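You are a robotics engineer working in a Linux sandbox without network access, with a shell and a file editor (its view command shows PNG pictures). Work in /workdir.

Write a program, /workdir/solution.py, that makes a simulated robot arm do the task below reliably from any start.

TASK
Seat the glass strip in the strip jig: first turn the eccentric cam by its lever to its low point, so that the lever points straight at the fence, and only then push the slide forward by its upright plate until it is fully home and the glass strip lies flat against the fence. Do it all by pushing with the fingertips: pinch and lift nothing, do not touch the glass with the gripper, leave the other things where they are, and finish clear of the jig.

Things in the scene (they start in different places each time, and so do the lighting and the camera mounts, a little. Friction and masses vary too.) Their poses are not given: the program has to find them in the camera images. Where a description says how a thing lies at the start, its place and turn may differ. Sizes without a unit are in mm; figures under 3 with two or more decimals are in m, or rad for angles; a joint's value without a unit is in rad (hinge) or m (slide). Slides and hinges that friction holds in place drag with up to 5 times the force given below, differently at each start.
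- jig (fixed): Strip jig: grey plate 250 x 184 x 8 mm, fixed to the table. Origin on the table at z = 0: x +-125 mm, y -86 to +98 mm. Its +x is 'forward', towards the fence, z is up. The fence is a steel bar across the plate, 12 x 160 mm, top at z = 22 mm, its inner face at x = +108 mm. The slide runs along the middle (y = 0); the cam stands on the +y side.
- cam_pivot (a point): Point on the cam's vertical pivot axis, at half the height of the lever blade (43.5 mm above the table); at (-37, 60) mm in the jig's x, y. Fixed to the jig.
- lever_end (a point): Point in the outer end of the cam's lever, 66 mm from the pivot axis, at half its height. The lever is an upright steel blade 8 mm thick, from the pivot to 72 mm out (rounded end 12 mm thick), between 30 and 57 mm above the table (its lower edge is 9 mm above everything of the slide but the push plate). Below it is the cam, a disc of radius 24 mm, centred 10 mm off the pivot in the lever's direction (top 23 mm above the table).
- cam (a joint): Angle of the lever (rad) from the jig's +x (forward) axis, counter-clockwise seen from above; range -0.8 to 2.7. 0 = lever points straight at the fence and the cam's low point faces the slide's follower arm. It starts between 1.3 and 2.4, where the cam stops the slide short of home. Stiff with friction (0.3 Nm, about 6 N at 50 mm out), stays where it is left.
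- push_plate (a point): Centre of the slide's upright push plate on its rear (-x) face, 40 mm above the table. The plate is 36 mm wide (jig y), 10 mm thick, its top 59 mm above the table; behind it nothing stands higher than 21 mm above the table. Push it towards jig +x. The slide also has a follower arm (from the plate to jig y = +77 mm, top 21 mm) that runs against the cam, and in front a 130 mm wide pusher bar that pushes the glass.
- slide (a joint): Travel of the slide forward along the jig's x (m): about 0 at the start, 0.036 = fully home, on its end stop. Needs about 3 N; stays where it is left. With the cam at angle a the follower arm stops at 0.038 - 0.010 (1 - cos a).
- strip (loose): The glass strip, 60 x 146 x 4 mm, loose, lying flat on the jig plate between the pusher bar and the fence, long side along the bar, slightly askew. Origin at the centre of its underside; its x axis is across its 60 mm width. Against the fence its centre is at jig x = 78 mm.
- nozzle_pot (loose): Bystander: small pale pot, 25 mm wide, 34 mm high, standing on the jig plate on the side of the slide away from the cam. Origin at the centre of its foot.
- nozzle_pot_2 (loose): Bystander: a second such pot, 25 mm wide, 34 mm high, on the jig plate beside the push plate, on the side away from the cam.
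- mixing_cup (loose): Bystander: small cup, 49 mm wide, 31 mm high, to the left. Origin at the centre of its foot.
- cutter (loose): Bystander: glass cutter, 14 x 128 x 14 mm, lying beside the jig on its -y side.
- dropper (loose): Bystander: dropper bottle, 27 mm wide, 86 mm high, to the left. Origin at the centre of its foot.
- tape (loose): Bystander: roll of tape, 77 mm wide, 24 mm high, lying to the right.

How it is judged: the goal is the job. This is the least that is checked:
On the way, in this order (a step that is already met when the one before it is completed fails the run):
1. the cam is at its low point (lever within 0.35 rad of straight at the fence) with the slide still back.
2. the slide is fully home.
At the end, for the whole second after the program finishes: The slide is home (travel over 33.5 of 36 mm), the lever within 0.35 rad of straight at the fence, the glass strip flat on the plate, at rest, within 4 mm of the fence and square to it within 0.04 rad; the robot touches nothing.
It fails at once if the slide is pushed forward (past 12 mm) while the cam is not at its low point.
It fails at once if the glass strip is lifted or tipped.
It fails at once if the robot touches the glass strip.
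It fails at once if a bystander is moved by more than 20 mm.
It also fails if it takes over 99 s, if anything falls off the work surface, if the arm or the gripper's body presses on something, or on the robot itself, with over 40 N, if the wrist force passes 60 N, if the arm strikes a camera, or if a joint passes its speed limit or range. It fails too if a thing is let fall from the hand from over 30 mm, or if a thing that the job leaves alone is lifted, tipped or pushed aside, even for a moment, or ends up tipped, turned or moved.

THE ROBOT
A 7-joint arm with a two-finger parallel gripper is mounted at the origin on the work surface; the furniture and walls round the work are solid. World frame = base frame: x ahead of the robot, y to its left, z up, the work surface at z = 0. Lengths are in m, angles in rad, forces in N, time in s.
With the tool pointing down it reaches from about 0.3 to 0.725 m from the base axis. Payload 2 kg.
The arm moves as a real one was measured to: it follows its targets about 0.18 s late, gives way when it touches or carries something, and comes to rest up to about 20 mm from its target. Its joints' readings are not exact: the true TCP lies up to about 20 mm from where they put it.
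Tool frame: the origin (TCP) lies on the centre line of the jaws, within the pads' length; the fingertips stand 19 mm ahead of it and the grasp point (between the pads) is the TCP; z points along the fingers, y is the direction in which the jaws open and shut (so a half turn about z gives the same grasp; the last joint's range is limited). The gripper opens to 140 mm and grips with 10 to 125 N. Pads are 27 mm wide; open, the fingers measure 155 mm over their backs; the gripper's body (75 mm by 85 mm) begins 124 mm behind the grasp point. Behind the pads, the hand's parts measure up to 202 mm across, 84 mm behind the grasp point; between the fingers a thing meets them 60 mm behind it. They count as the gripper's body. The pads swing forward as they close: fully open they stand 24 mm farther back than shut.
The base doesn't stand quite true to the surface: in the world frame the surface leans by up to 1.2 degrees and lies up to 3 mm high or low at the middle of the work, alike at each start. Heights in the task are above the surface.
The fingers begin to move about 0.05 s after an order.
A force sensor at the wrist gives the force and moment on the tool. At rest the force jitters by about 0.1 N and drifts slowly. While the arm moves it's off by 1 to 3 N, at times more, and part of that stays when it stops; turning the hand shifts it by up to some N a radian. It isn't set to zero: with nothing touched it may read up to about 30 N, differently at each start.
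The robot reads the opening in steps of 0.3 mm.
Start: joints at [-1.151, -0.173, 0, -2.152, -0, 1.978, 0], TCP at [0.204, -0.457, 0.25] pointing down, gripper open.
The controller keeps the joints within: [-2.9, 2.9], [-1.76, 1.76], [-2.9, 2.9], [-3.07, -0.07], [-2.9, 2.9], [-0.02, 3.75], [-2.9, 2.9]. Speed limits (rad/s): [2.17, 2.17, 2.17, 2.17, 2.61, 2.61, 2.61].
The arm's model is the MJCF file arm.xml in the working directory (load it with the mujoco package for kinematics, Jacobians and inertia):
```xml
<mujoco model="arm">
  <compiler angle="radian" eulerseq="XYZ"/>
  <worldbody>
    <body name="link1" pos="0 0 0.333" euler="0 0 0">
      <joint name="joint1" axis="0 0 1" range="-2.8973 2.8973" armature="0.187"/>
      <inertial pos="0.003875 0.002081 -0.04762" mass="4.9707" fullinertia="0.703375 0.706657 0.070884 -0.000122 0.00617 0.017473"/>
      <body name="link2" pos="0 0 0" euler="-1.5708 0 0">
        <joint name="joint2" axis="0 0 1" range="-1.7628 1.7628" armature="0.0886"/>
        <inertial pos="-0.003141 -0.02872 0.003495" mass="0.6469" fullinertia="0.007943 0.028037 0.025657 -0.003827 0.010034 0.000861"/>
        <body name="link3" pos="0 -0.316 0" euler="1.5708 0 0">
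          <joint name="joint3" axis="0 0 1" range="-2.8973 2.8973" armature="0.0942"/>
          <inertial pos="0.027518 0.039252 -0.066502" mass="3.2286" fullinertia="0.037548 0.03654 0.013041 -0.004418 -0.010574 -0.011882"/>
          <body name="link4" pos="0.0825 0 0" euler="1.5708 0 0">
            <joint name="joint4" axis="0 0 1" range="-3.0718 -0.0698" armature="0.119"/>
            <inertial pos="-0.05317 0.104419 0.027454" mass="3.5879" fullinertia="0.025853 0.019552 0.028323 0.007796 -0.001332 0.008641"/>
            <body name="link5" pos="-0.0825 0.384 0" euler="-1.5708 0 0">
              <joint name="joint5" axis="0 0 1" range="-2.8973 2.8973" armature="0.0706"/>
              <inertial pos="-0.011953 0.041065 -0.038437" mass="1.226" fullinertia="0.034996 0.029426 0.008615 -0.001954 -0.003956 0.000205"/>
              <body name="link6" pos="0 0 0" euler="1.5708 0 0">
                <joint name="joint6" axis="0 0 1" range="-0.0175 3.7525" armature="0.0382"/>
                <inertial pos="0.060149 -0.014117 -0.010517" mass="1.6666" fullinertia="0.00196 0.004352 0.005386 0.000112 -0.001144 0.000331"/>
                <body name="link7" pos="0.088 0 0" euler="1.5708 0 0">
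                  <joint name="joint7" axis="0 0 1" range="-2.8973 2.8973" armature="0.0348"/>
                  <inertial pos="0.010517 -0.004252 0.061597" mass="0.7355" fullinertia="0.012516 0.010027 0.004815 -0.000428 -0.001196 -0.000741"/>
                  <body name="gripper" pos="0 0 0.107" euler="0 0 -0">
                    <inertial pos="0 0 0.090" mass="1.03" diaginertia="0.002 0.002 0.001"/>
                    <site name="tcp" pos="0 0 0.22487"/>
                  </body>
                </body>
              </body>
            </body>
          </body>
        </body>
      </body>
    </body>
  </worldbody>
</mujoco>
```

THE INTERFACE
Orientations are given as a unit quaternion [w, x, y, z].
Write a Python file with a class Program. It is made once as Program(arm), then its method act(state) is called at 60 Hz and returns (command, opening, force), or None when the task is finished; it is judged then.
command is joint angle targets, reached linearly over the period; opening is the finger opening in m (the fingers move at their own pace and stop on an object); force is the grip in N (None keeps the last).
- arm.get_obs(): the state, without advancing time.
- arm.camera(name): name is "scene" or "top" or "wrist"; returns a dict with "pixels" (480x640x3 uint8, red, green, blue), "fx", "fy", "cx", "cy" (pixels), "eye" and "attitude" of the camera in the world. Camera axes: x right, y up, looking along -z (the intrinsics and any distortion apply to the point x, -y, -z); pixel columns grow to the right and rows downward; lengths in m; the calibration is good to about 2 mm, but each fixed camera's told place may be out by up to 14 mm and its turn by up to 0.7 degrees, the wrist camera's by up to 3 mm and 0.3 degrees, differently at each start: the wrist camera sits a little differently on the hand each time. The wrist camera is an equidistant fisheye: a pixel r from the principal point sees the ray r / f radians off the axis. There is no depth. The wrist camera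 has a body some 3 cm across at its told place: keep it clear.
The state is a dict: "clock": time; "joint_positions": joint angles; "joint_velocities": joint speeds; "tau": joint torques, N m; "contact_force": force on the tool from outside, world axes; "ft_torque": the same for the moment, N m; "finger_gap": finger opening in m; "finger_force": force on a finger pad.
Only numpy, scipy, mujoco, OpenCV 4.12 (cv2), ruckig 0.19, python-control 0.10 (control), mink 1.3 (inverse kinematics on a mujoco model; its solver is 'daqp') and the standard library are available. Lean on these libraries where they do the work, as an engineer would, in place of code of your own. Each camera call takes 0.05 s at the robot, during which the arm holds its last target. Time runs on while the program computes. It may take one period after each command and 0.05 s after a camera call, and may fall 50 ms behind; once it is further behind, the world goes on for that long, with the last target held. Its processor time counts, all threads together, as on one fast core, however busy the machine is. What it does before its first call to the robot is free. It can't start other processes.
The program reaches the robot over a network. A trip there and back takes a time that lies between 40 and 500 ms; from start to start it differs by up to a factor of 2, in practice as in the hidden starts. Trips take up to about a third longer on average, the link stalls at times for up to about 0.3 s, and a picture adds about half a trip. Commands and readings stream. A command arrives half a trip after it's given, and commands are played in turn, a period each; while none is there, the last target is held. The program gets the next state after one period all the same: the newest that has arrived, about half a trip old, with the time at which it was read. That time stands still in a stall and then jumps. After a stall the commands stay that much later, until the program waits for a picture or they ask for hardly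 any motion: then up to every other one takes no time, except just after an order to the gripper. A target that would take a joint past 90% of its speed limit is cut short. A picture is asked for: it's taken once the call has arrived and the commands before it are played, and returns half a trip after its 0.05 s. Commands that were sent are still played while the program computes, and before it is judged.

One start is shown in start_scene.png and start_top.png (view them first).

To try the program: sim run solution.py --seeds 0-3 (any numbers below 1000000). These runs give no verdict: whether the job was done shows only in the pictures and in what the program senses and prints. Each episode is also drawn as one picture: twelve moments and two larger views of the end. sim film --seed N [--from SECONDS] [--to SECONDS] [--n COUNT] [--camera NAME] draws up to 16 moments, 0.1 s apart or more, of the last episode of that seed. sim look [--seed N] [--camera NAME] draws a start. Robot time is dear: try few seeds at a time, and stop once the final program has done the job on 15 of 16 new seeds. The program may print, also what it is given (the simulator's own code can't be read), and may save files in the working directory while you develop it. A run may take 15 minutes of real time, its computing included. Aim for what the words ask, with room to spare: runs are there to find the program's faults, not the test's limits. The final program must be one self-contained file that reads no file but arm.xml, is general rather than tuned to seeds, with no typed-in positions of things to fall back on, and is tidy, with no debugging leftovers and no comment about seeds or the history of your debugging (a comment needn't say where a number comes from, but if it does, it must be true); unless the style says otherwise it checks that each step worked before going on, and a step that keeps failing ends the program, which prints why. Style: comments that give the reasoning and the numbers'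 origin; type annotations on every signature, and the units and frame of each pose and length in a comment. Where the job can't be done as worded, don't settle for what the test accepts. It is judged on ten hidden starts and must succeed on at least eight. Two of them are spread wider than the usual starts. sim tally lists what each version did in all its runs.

View /workdir/start_scene.png

View /workdir/start_top.png

```bash
cd /workdir; ls -la; sim --help; sim run --help; sim look --help; sim film --help; nproc; python -V
```

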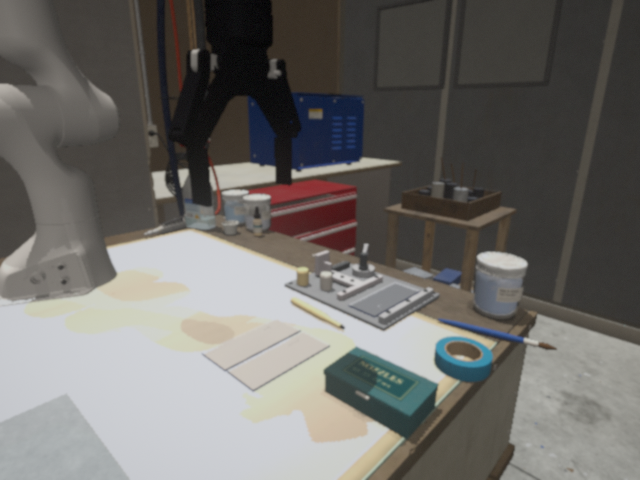

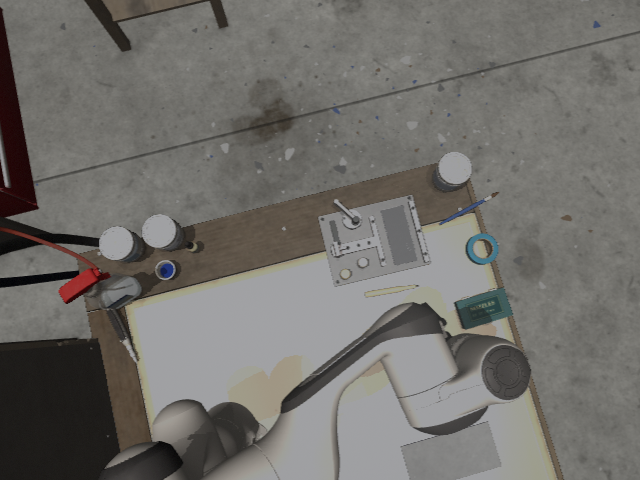

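```text
total 728
drwxr-xr-x  3 agent agent   4096 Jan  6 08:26 .
drwxr-xr-x 23 root  root    4096 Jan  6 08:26 ..
-rw-r--r--  1 agent agent   2537 Jan  1  1970 arm.xml
drwxr-xr-x  2 agent agent   4096 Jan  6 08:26 pics
-rw-r--r--  1 agent agent 361643 Jan  1  1970 start_scene.png
-rw-r--r--  1 agent agent 363946 Jan  1  1970 start_top.png
usage: sim [-h] {run,look,film,tally} ...

positional arguments:
  {run,look,film,tally}

options:
  -h, --help            show this help message and exit
usage: sim run [-h] [--seeds SEEDS] [--film] program

positional arguments:
  program

options:
  -h, --help     show this help message and exit
  --seeds SEEDS
  --film
usage: sim look [-h] [--seed SEED] [--camera CAMERA]

options:
  -h, --help       show this help message and exit
  --seed SEED
  --camera CAMERA
usage: sim film [-h] [--seed SEED] [--from START] [--to STOP] [--n N]
                [--camera CAMERA]

options:
  -h, --help       show this help message and exit
  --seed SEED
  --from START
  --to STOP
  --n N
  --camera CAMERA
4
Python 3.13.15
```

```bash
cd /workdir; for s in 1 2 3 4 5; do sim look --seed $s --camera top; done; sim look --seed 1 --camera wrist; ls pics; sim tally
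```

```text
picture: /workdir/pics/look_1.png
picture: /workdir/pics/look_2.png
picture: /workdir/pics/look_3.png
picture: /workdir/pics/look_4.png
picture: /workdir/pics/look_5.png
picture: /workdir/pics/look_6.png
look_1.png
look_2.png
look_3.png
look_4.png
look_5.png
look_6.png
no runs yet
```

```bash
cd /workdir; python -c "
import cv2,numpy as np
ims=[cv2.imread(f'pics/look_{i}.png') for i in range(1,7)]
print([i.shape for i in ims])
cv2.imwrite('m.png',np.vstack([np.hstack(ims[:3]),np.hstack(ims[3:])]))
a=cv2.imread('start_top.png')[180:310,300:450]
cv2.imwrite('z.png',cv2.resize(a,None,fx=7,fy=7,interpolation=cv2.INTER_CUBIC))
"
```

View /workdir/m.png

View /workdir/z.png

```text
[(480, 640, 3), (480, 640, 3), (480, 640, 3), (480, 640, 3), (480, 640, 3), (480, 640, 3)]
```

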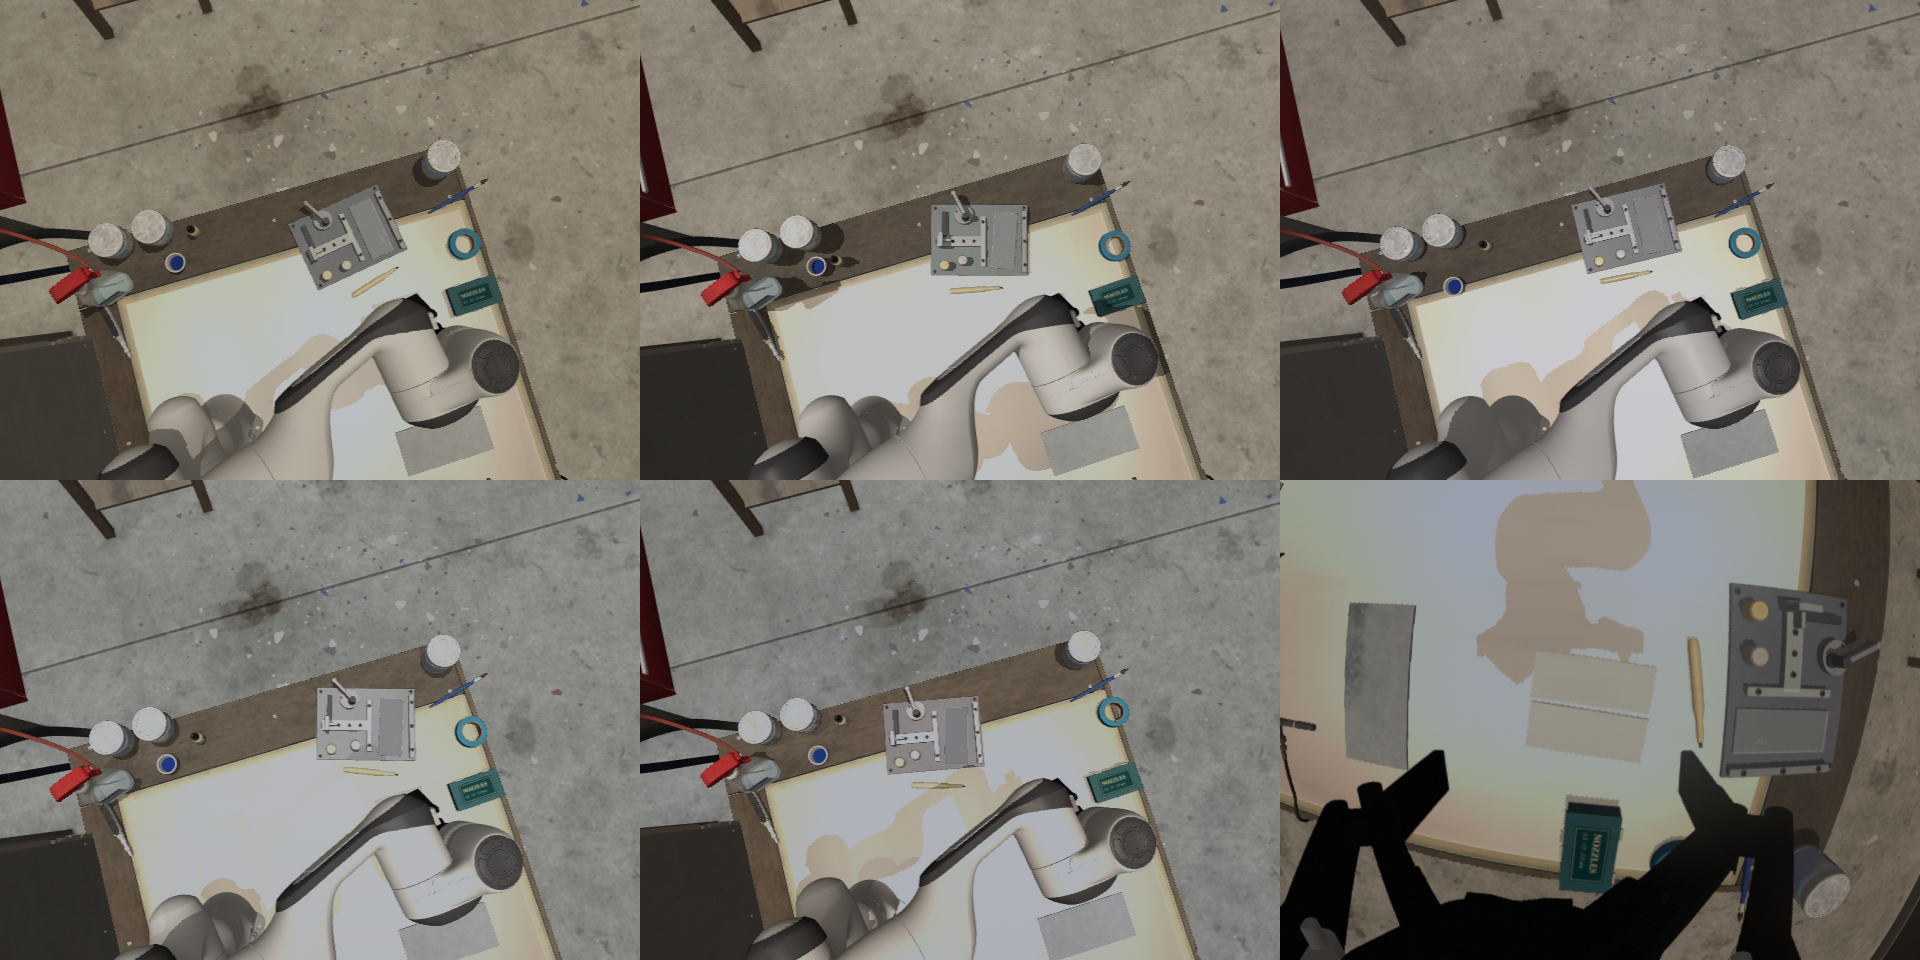

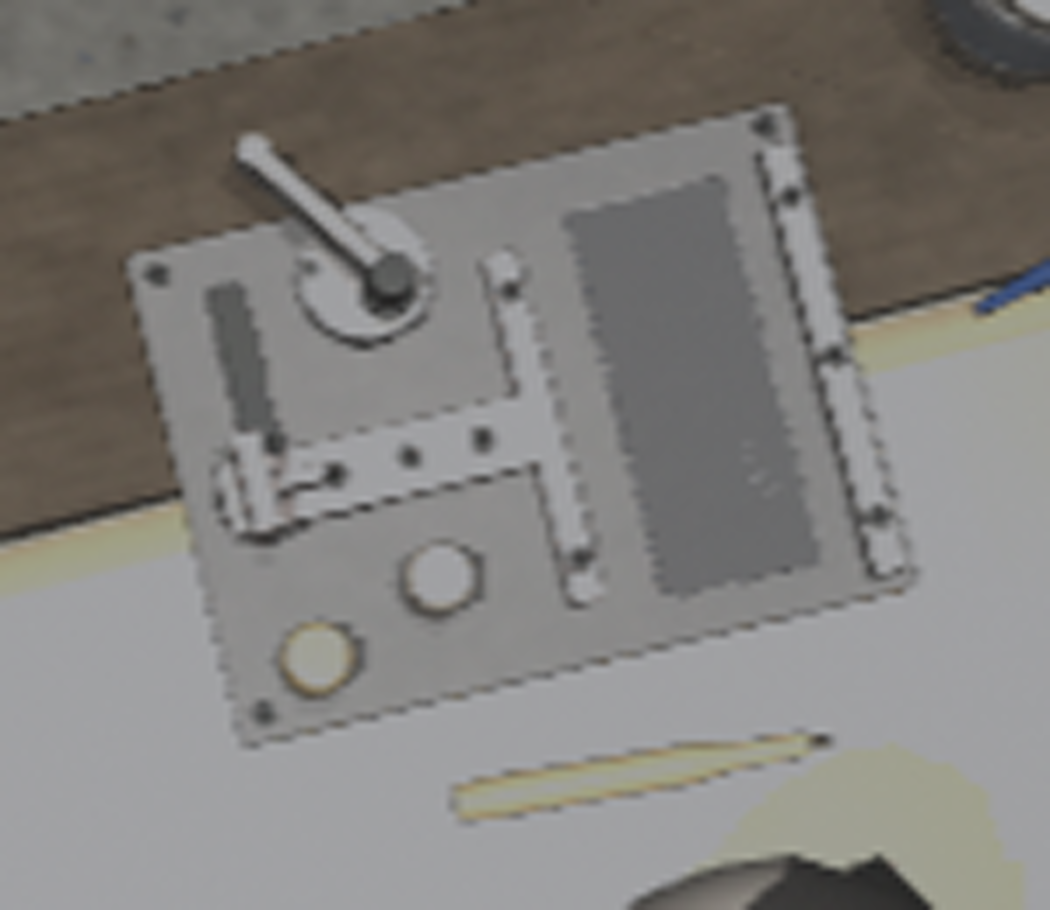

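```bash
cd /workdir; mkdir -p data; cat > p0.py <<'E'
import numpy as np, pickle, time
class Program:
    def __init__(s, arm):
        s.arm=arm; s.n=0; s.d={}
    def act(s, st):
        if s.n==0:
            s.q=np.array(st['joint_positions']); print(st)
            for c in ('top','scene','wrist'):
                s.d[c]=s.arm.camera(c); print(c,{k:v for k,v in s.d[c].items() if k!='pixels'}, s.arm.get_obs()['clock'])
            s.d['st']=st
        s.n+=1
        if s.n%10==0: print(s.n, st['clock'], st['finger_gap'], st['contact_force'])
        if s.n==120:
            s.d['wrist2']=s.arm.camera('wrist'); s.d['st2']=st
            pickle.dump(s.d,open('data/p0.pkl','wb')); return None
        return s.q,0.0,20
E
sim run p0.py --seeds 1
```

```text
seed 1: ran (5.37 s)
  peaks (forces smoothed over 0.04 s; joint_speed as a share of its limit): {'wrist_N': 0.26, 'joint_speed': 0.0}
  printed:
    {'clock': 0.0, 'joint_positions': array([-1.15099767e+00, -1.70892000e-01,  2.29165032e-06, -2.15204006e+00,
            3.63133665e-06,  1.97814774e+00, -5.60716852e-06]), 'joint_velocities': array([-0.00063258, -0.00050222,  0.00098525,  0.00049469,  0.00037227,
            0.00058098,  0.00051515]), 'tau': array([  0.16190646, -26.05387716,   0.1207353 ,  24.19010864,
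             0.71797595,   2.62458621,   0.08648615]), 'contact_force': array([ 0.90969055, -5.91830618, -2.66916765]), 'ft_torque': array([ 0.01356987, -0.00546011,  0.00393526]), 'finger_force': 0.0, 'finger_gap': 0.13999999999999999}
    top {'fx': 536.8007410124685, 'fy': 536.8007410124685, 'cx': 318.8879439840834, 'cy': 236.48575704740324, 'eye': array([ 0.29484555, -0.21465528,  1.35580427]), 'attitude': array([-0.69939319, -0.03746819,  0.04043277,  0.71260823])} 0.3667
    scene {'fx': 403.2989216214407, 'fy': 403.2989216214407, 'cx': 323.66322164213153, 'cy': 238.67989741405484, 'eye': array([ 0.02975935, -0.93615481,  0.34198426]), 'attitude': array([ 0.77866619,  0.55990569, -0.16198255, -0.23226327])} 0.8583
    wrist {'fx': 371.64829954431775, 'fy': 371.64829954431775, 'cx': 318.4537818459534, 'cy': 238.55962727747436, 'eye': array([ 0.19080331, -0.3745624 ,  0.45457479]), 'attitude': array([ 0.97121697, -0.11594149, -0.02473006,  0.20660008])} 1.4
    10 1.5583 0.13999999999999999 [ 0.66814926 -6.04339108 -2.60313671]
    20 1.7167 0.13999999999999999 [ 0.97768666 -5.93723315 -2.54978013]
    30 1.8667 0.1218 [ 0.67488673 -5.73288575 -2.56947245]
    40 2.05 0.07595 [ 1.03631401 -5.69207143 -2.55256028]
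    50 2.2333 0.0301 [ 0.98022194 -6.01415301 -2.69508702]
    60 2.4 0.0 [ 0.72072051 -5.93277472 -2.49041416]
    70 2.5083 0.0 [ 0.83206935 -5.7585677  -2.69578476]
    80 2.7333 0.0 [ 0.7587292  -5.84457934 -2.77792831]
    90 2.9 0.0 [ 0.93844924 -5.92021556 -2.84859067]
    100 3.0667 0.0 [ 0.75937676 -6.01593045 -2.53830192]
    110 3.225 0.0 [ 1.05825115 -6.0185768  -2.69344975]
    120 3.375 0.0 [ 0.78694556 -5.75032319 -2.5804675 ]
seed 1 drawn, picture: /workdir/pics/film_1_1.png
1 run
```

```bash
cd /workdir; cat > t.py <<'E'
import pickle,cv2,numpy as np,mujoco
from scipy.spatial.transform import Rotation as Ro
d=pickle.load(open('data/p0.pkl','rb'))
cv2.imwrite('m.png',np.hstack([d['wrist']['pixels'],d['wrist2']['pixels']])[:,:,::-1])
m=mujoco.MjModel.from_xml_path('arm.xml');D=mujoco.MjData(m);D.qpos[:]=d['st']['joint_positions'];mujoco.mj_forward(m,D)
p=D.site_xpos[0];R=D.site_xmat[0].reshape(3,3);print(p,R)
w=d['wrist'];Rc=Ro.from_quat(w['attitude'],scalar_first=True).as_matrix()
print(R.T@(w['eye']-p),R.T@Rc)
t=d['top'];Rc=Ro.from_quat(t['attitude'],scalar_first=True).as_matrix()
for u,v in [(288,222),(375,185),(408,250),(319,290),(325,222)]:
    r=Rc@np.array([(u-t['cx'])/t['fx'],-(v-t['cy'])/t['fx'],-1]);print(t['eye']+r*(0.008-t['eye'][2])/r[2])
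E
python t.py
```

View /workdir/m.png

View /workdir/pics/film_1_1.png

```text
[ 0.20362927 -0.45621315  0.24875556] [[ 4.07581786e-01 -9.13167901e-01 -1.21357108e-03]
 [-9.13163778e-01 -4.07583592e-01  2.74395358e-03]
 [-3.00032199e-03 -1.01963490e-05 -9.99995499e-01]]
[-0.08040566 -0.02156936 -0.20557869] [[ 5.93207443e-04 -9.71181075e-01 -2.38342122e-01]
 [-9.99999817e-01 -6.04964554e-04 -2.38195769e-05]
 [-1.21055413e-04  2.38342093e-01 -9.71181256e-01]]
[ 0.48231707 -0.14419077  0.008     ]
[ 0.57357617 -0.36752056  0.008     ]
[ 0.40552372 -0.44564666  0.008     ]
[ 0.30944427 -0.21946629  0.008     ]
[ 0.48058721 -0.23790956  0.008     ]
```

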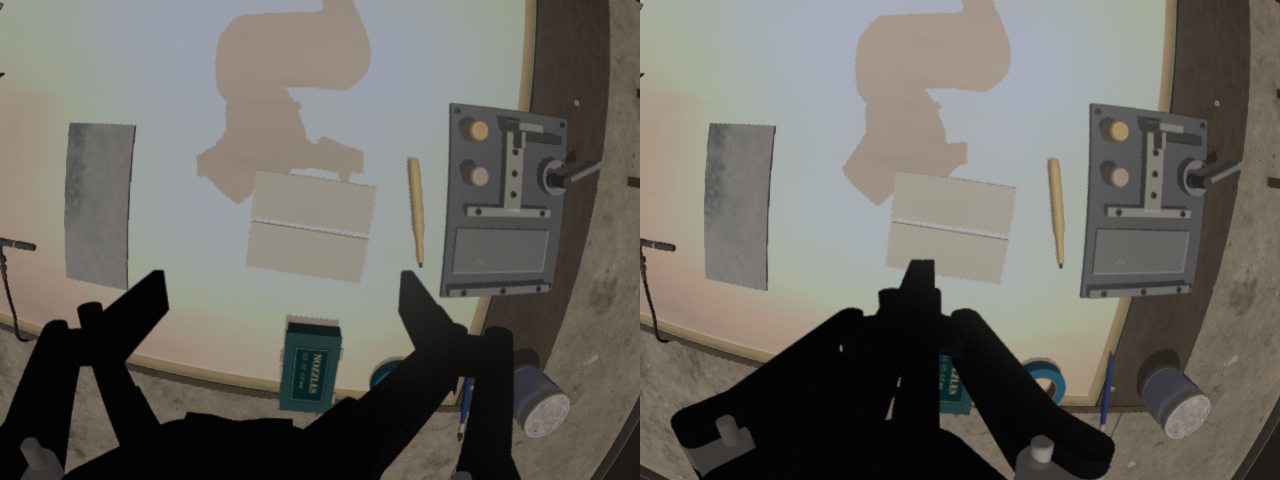

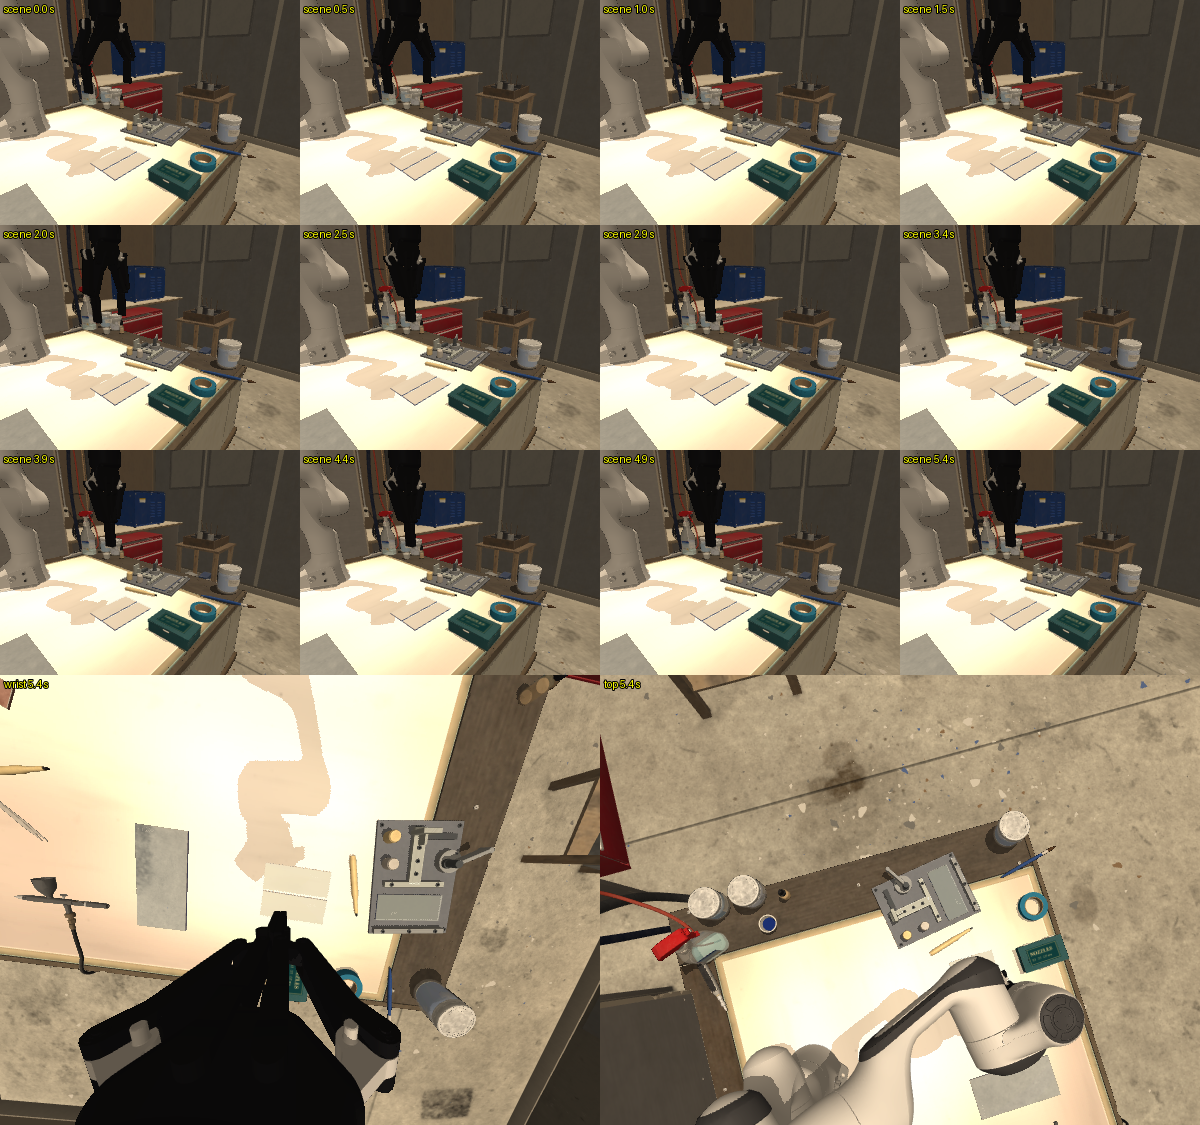

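```bash
cd /workdir; cat > p1.py <<'E'
import numpy as np, pickle, mujoco, mink
from scipy.spatial.transform import Rotation as Ro
class Program:
    def __init__(s, arm):
        s.arm=arm; s.m=mujoco.MjModel.from_xml_path('arm.xml'); s.c=mink.Configuration(s.m)
        s.t=mink.FrameTask('tcp','site',1.0,0.5); s.p=mink.PostureTask(s.m,1e-2)
        s.g=s.run(); s.log=[]; s.pics=[]
    def ik(s,p,yaw,q0):
        R=Ro.from_euler('z',yaw).as_matrix()@np.diag([1.,-1,-1])
        s.t.set_target(mink.SE3.from_rotation_and_translation(mink.SO3.from_matrix(R),np.array(p)))
        q0=q0.copy(); q0[0]=np.arctan2(p[1],p[0]); q0[2]=0;q0[4]=0; q0[6]=q0[0]-yaw
        s.c.update(q0); s.p.set_target(q0)
        for _ in range(20): s.c.integrate_inplace(mink.solve_ik(s.c,[s.t,s.p],1.0,'daqp',1e-6),1.0)
        return s.c.q.copy()
    def run(s):
        s.q=np.array(s.st['joint_positions'])
        s.pics.append(('top',s.arm.camera('top'),s.st))
        th=-1.19; o=np.array([0.437,-0.296,0]); Rj=Ro.from_euler('z',th).as_matrix()
        for pj,a in [((-.02,.14,.17),np.pi/2),((-.06,.12,.13),2.3),((-.09,.08,.11),2.3),((-.03,.12,.11),np.pi/2),((.03,.08,.11),0.8),((.11,.0,.13),0),((-.12,0,.11),np.pi/2),((-.12,0,.11),np.pi)]:
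            q1=s.ik(o+Rj@pj,th+a,s.q); q0=s.q.copy(); n=120
            for i in range(1,n+1):
                u=i/n; s.q=q0+(q1-q0)*u**3*(10-15*u+6*u*u); yield
            for i in range(60): yield
            c=s.arm.camera('wrist'); s.pics.append(('wrist',c,s.arm.get_obs()))
            print(np.round(s.q-s.st['joint_positions'],4))
        pickle.dump((s.log,s.pics),open('data/p1.pkl','wb'))
    def act(s, st):
        s.st=st
        try: next(s.g)
        except StopIteration: return None
        s.log.append((st,s.q.copy()))
        return s.q,0.0,60
E
sim run p1.py --seeds 1; python -c "
import pickle,cv2,numpy as np
l,p=pickle.load(open('data/p1.pkl','rb'))
im=[x[1]['pixels'][:,:,::-1] for x in p]
cv2.imwrite('m.png',np.vstack([np.hstack(im[i:i+3]) for i in (0,3,6)]))"
```

View /workdir/m.png

```text
seed 1: ran (30.03 s)
  peaks (forces smoothed over 0.04 s; joint_speed as a share of its limit): {'wrist_N': 1.25, 'joint_speed': 0.55}
  printed:
    [ 0.0002  0.0061 -0.0049  0.0125 -0.      0.0092 -0.0168]
    [ 0.0053 -0.029  -0.0049 -0.0284  0.      0.0233 -0.0136]
    [-0.0038 -0.0289 -0.0044 -0.0262 -0.      0.0222 -0.0188]
    [-0.0046  0.0058 -0.0009  0.0219 -0.     -0.0279  0.0092]
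    [-0.0052  0.0069  0.0007  0.0232 -0.     -0.028   0.0097]
    [-0.0058  0.0083  0.0019  0.0252 -0.     -0.0276  0.0101]
    [ 0.0016 -0.027   0.0004 -0.0219 -0.      0.0204 -0.0128]
    [ 0.0016 -0.0285  0.0004 -0.0223 -0.      0.0213 -0.0129]
seed 1 drawn, picture: /workdir/pics/film_2_1.png
1 run
```

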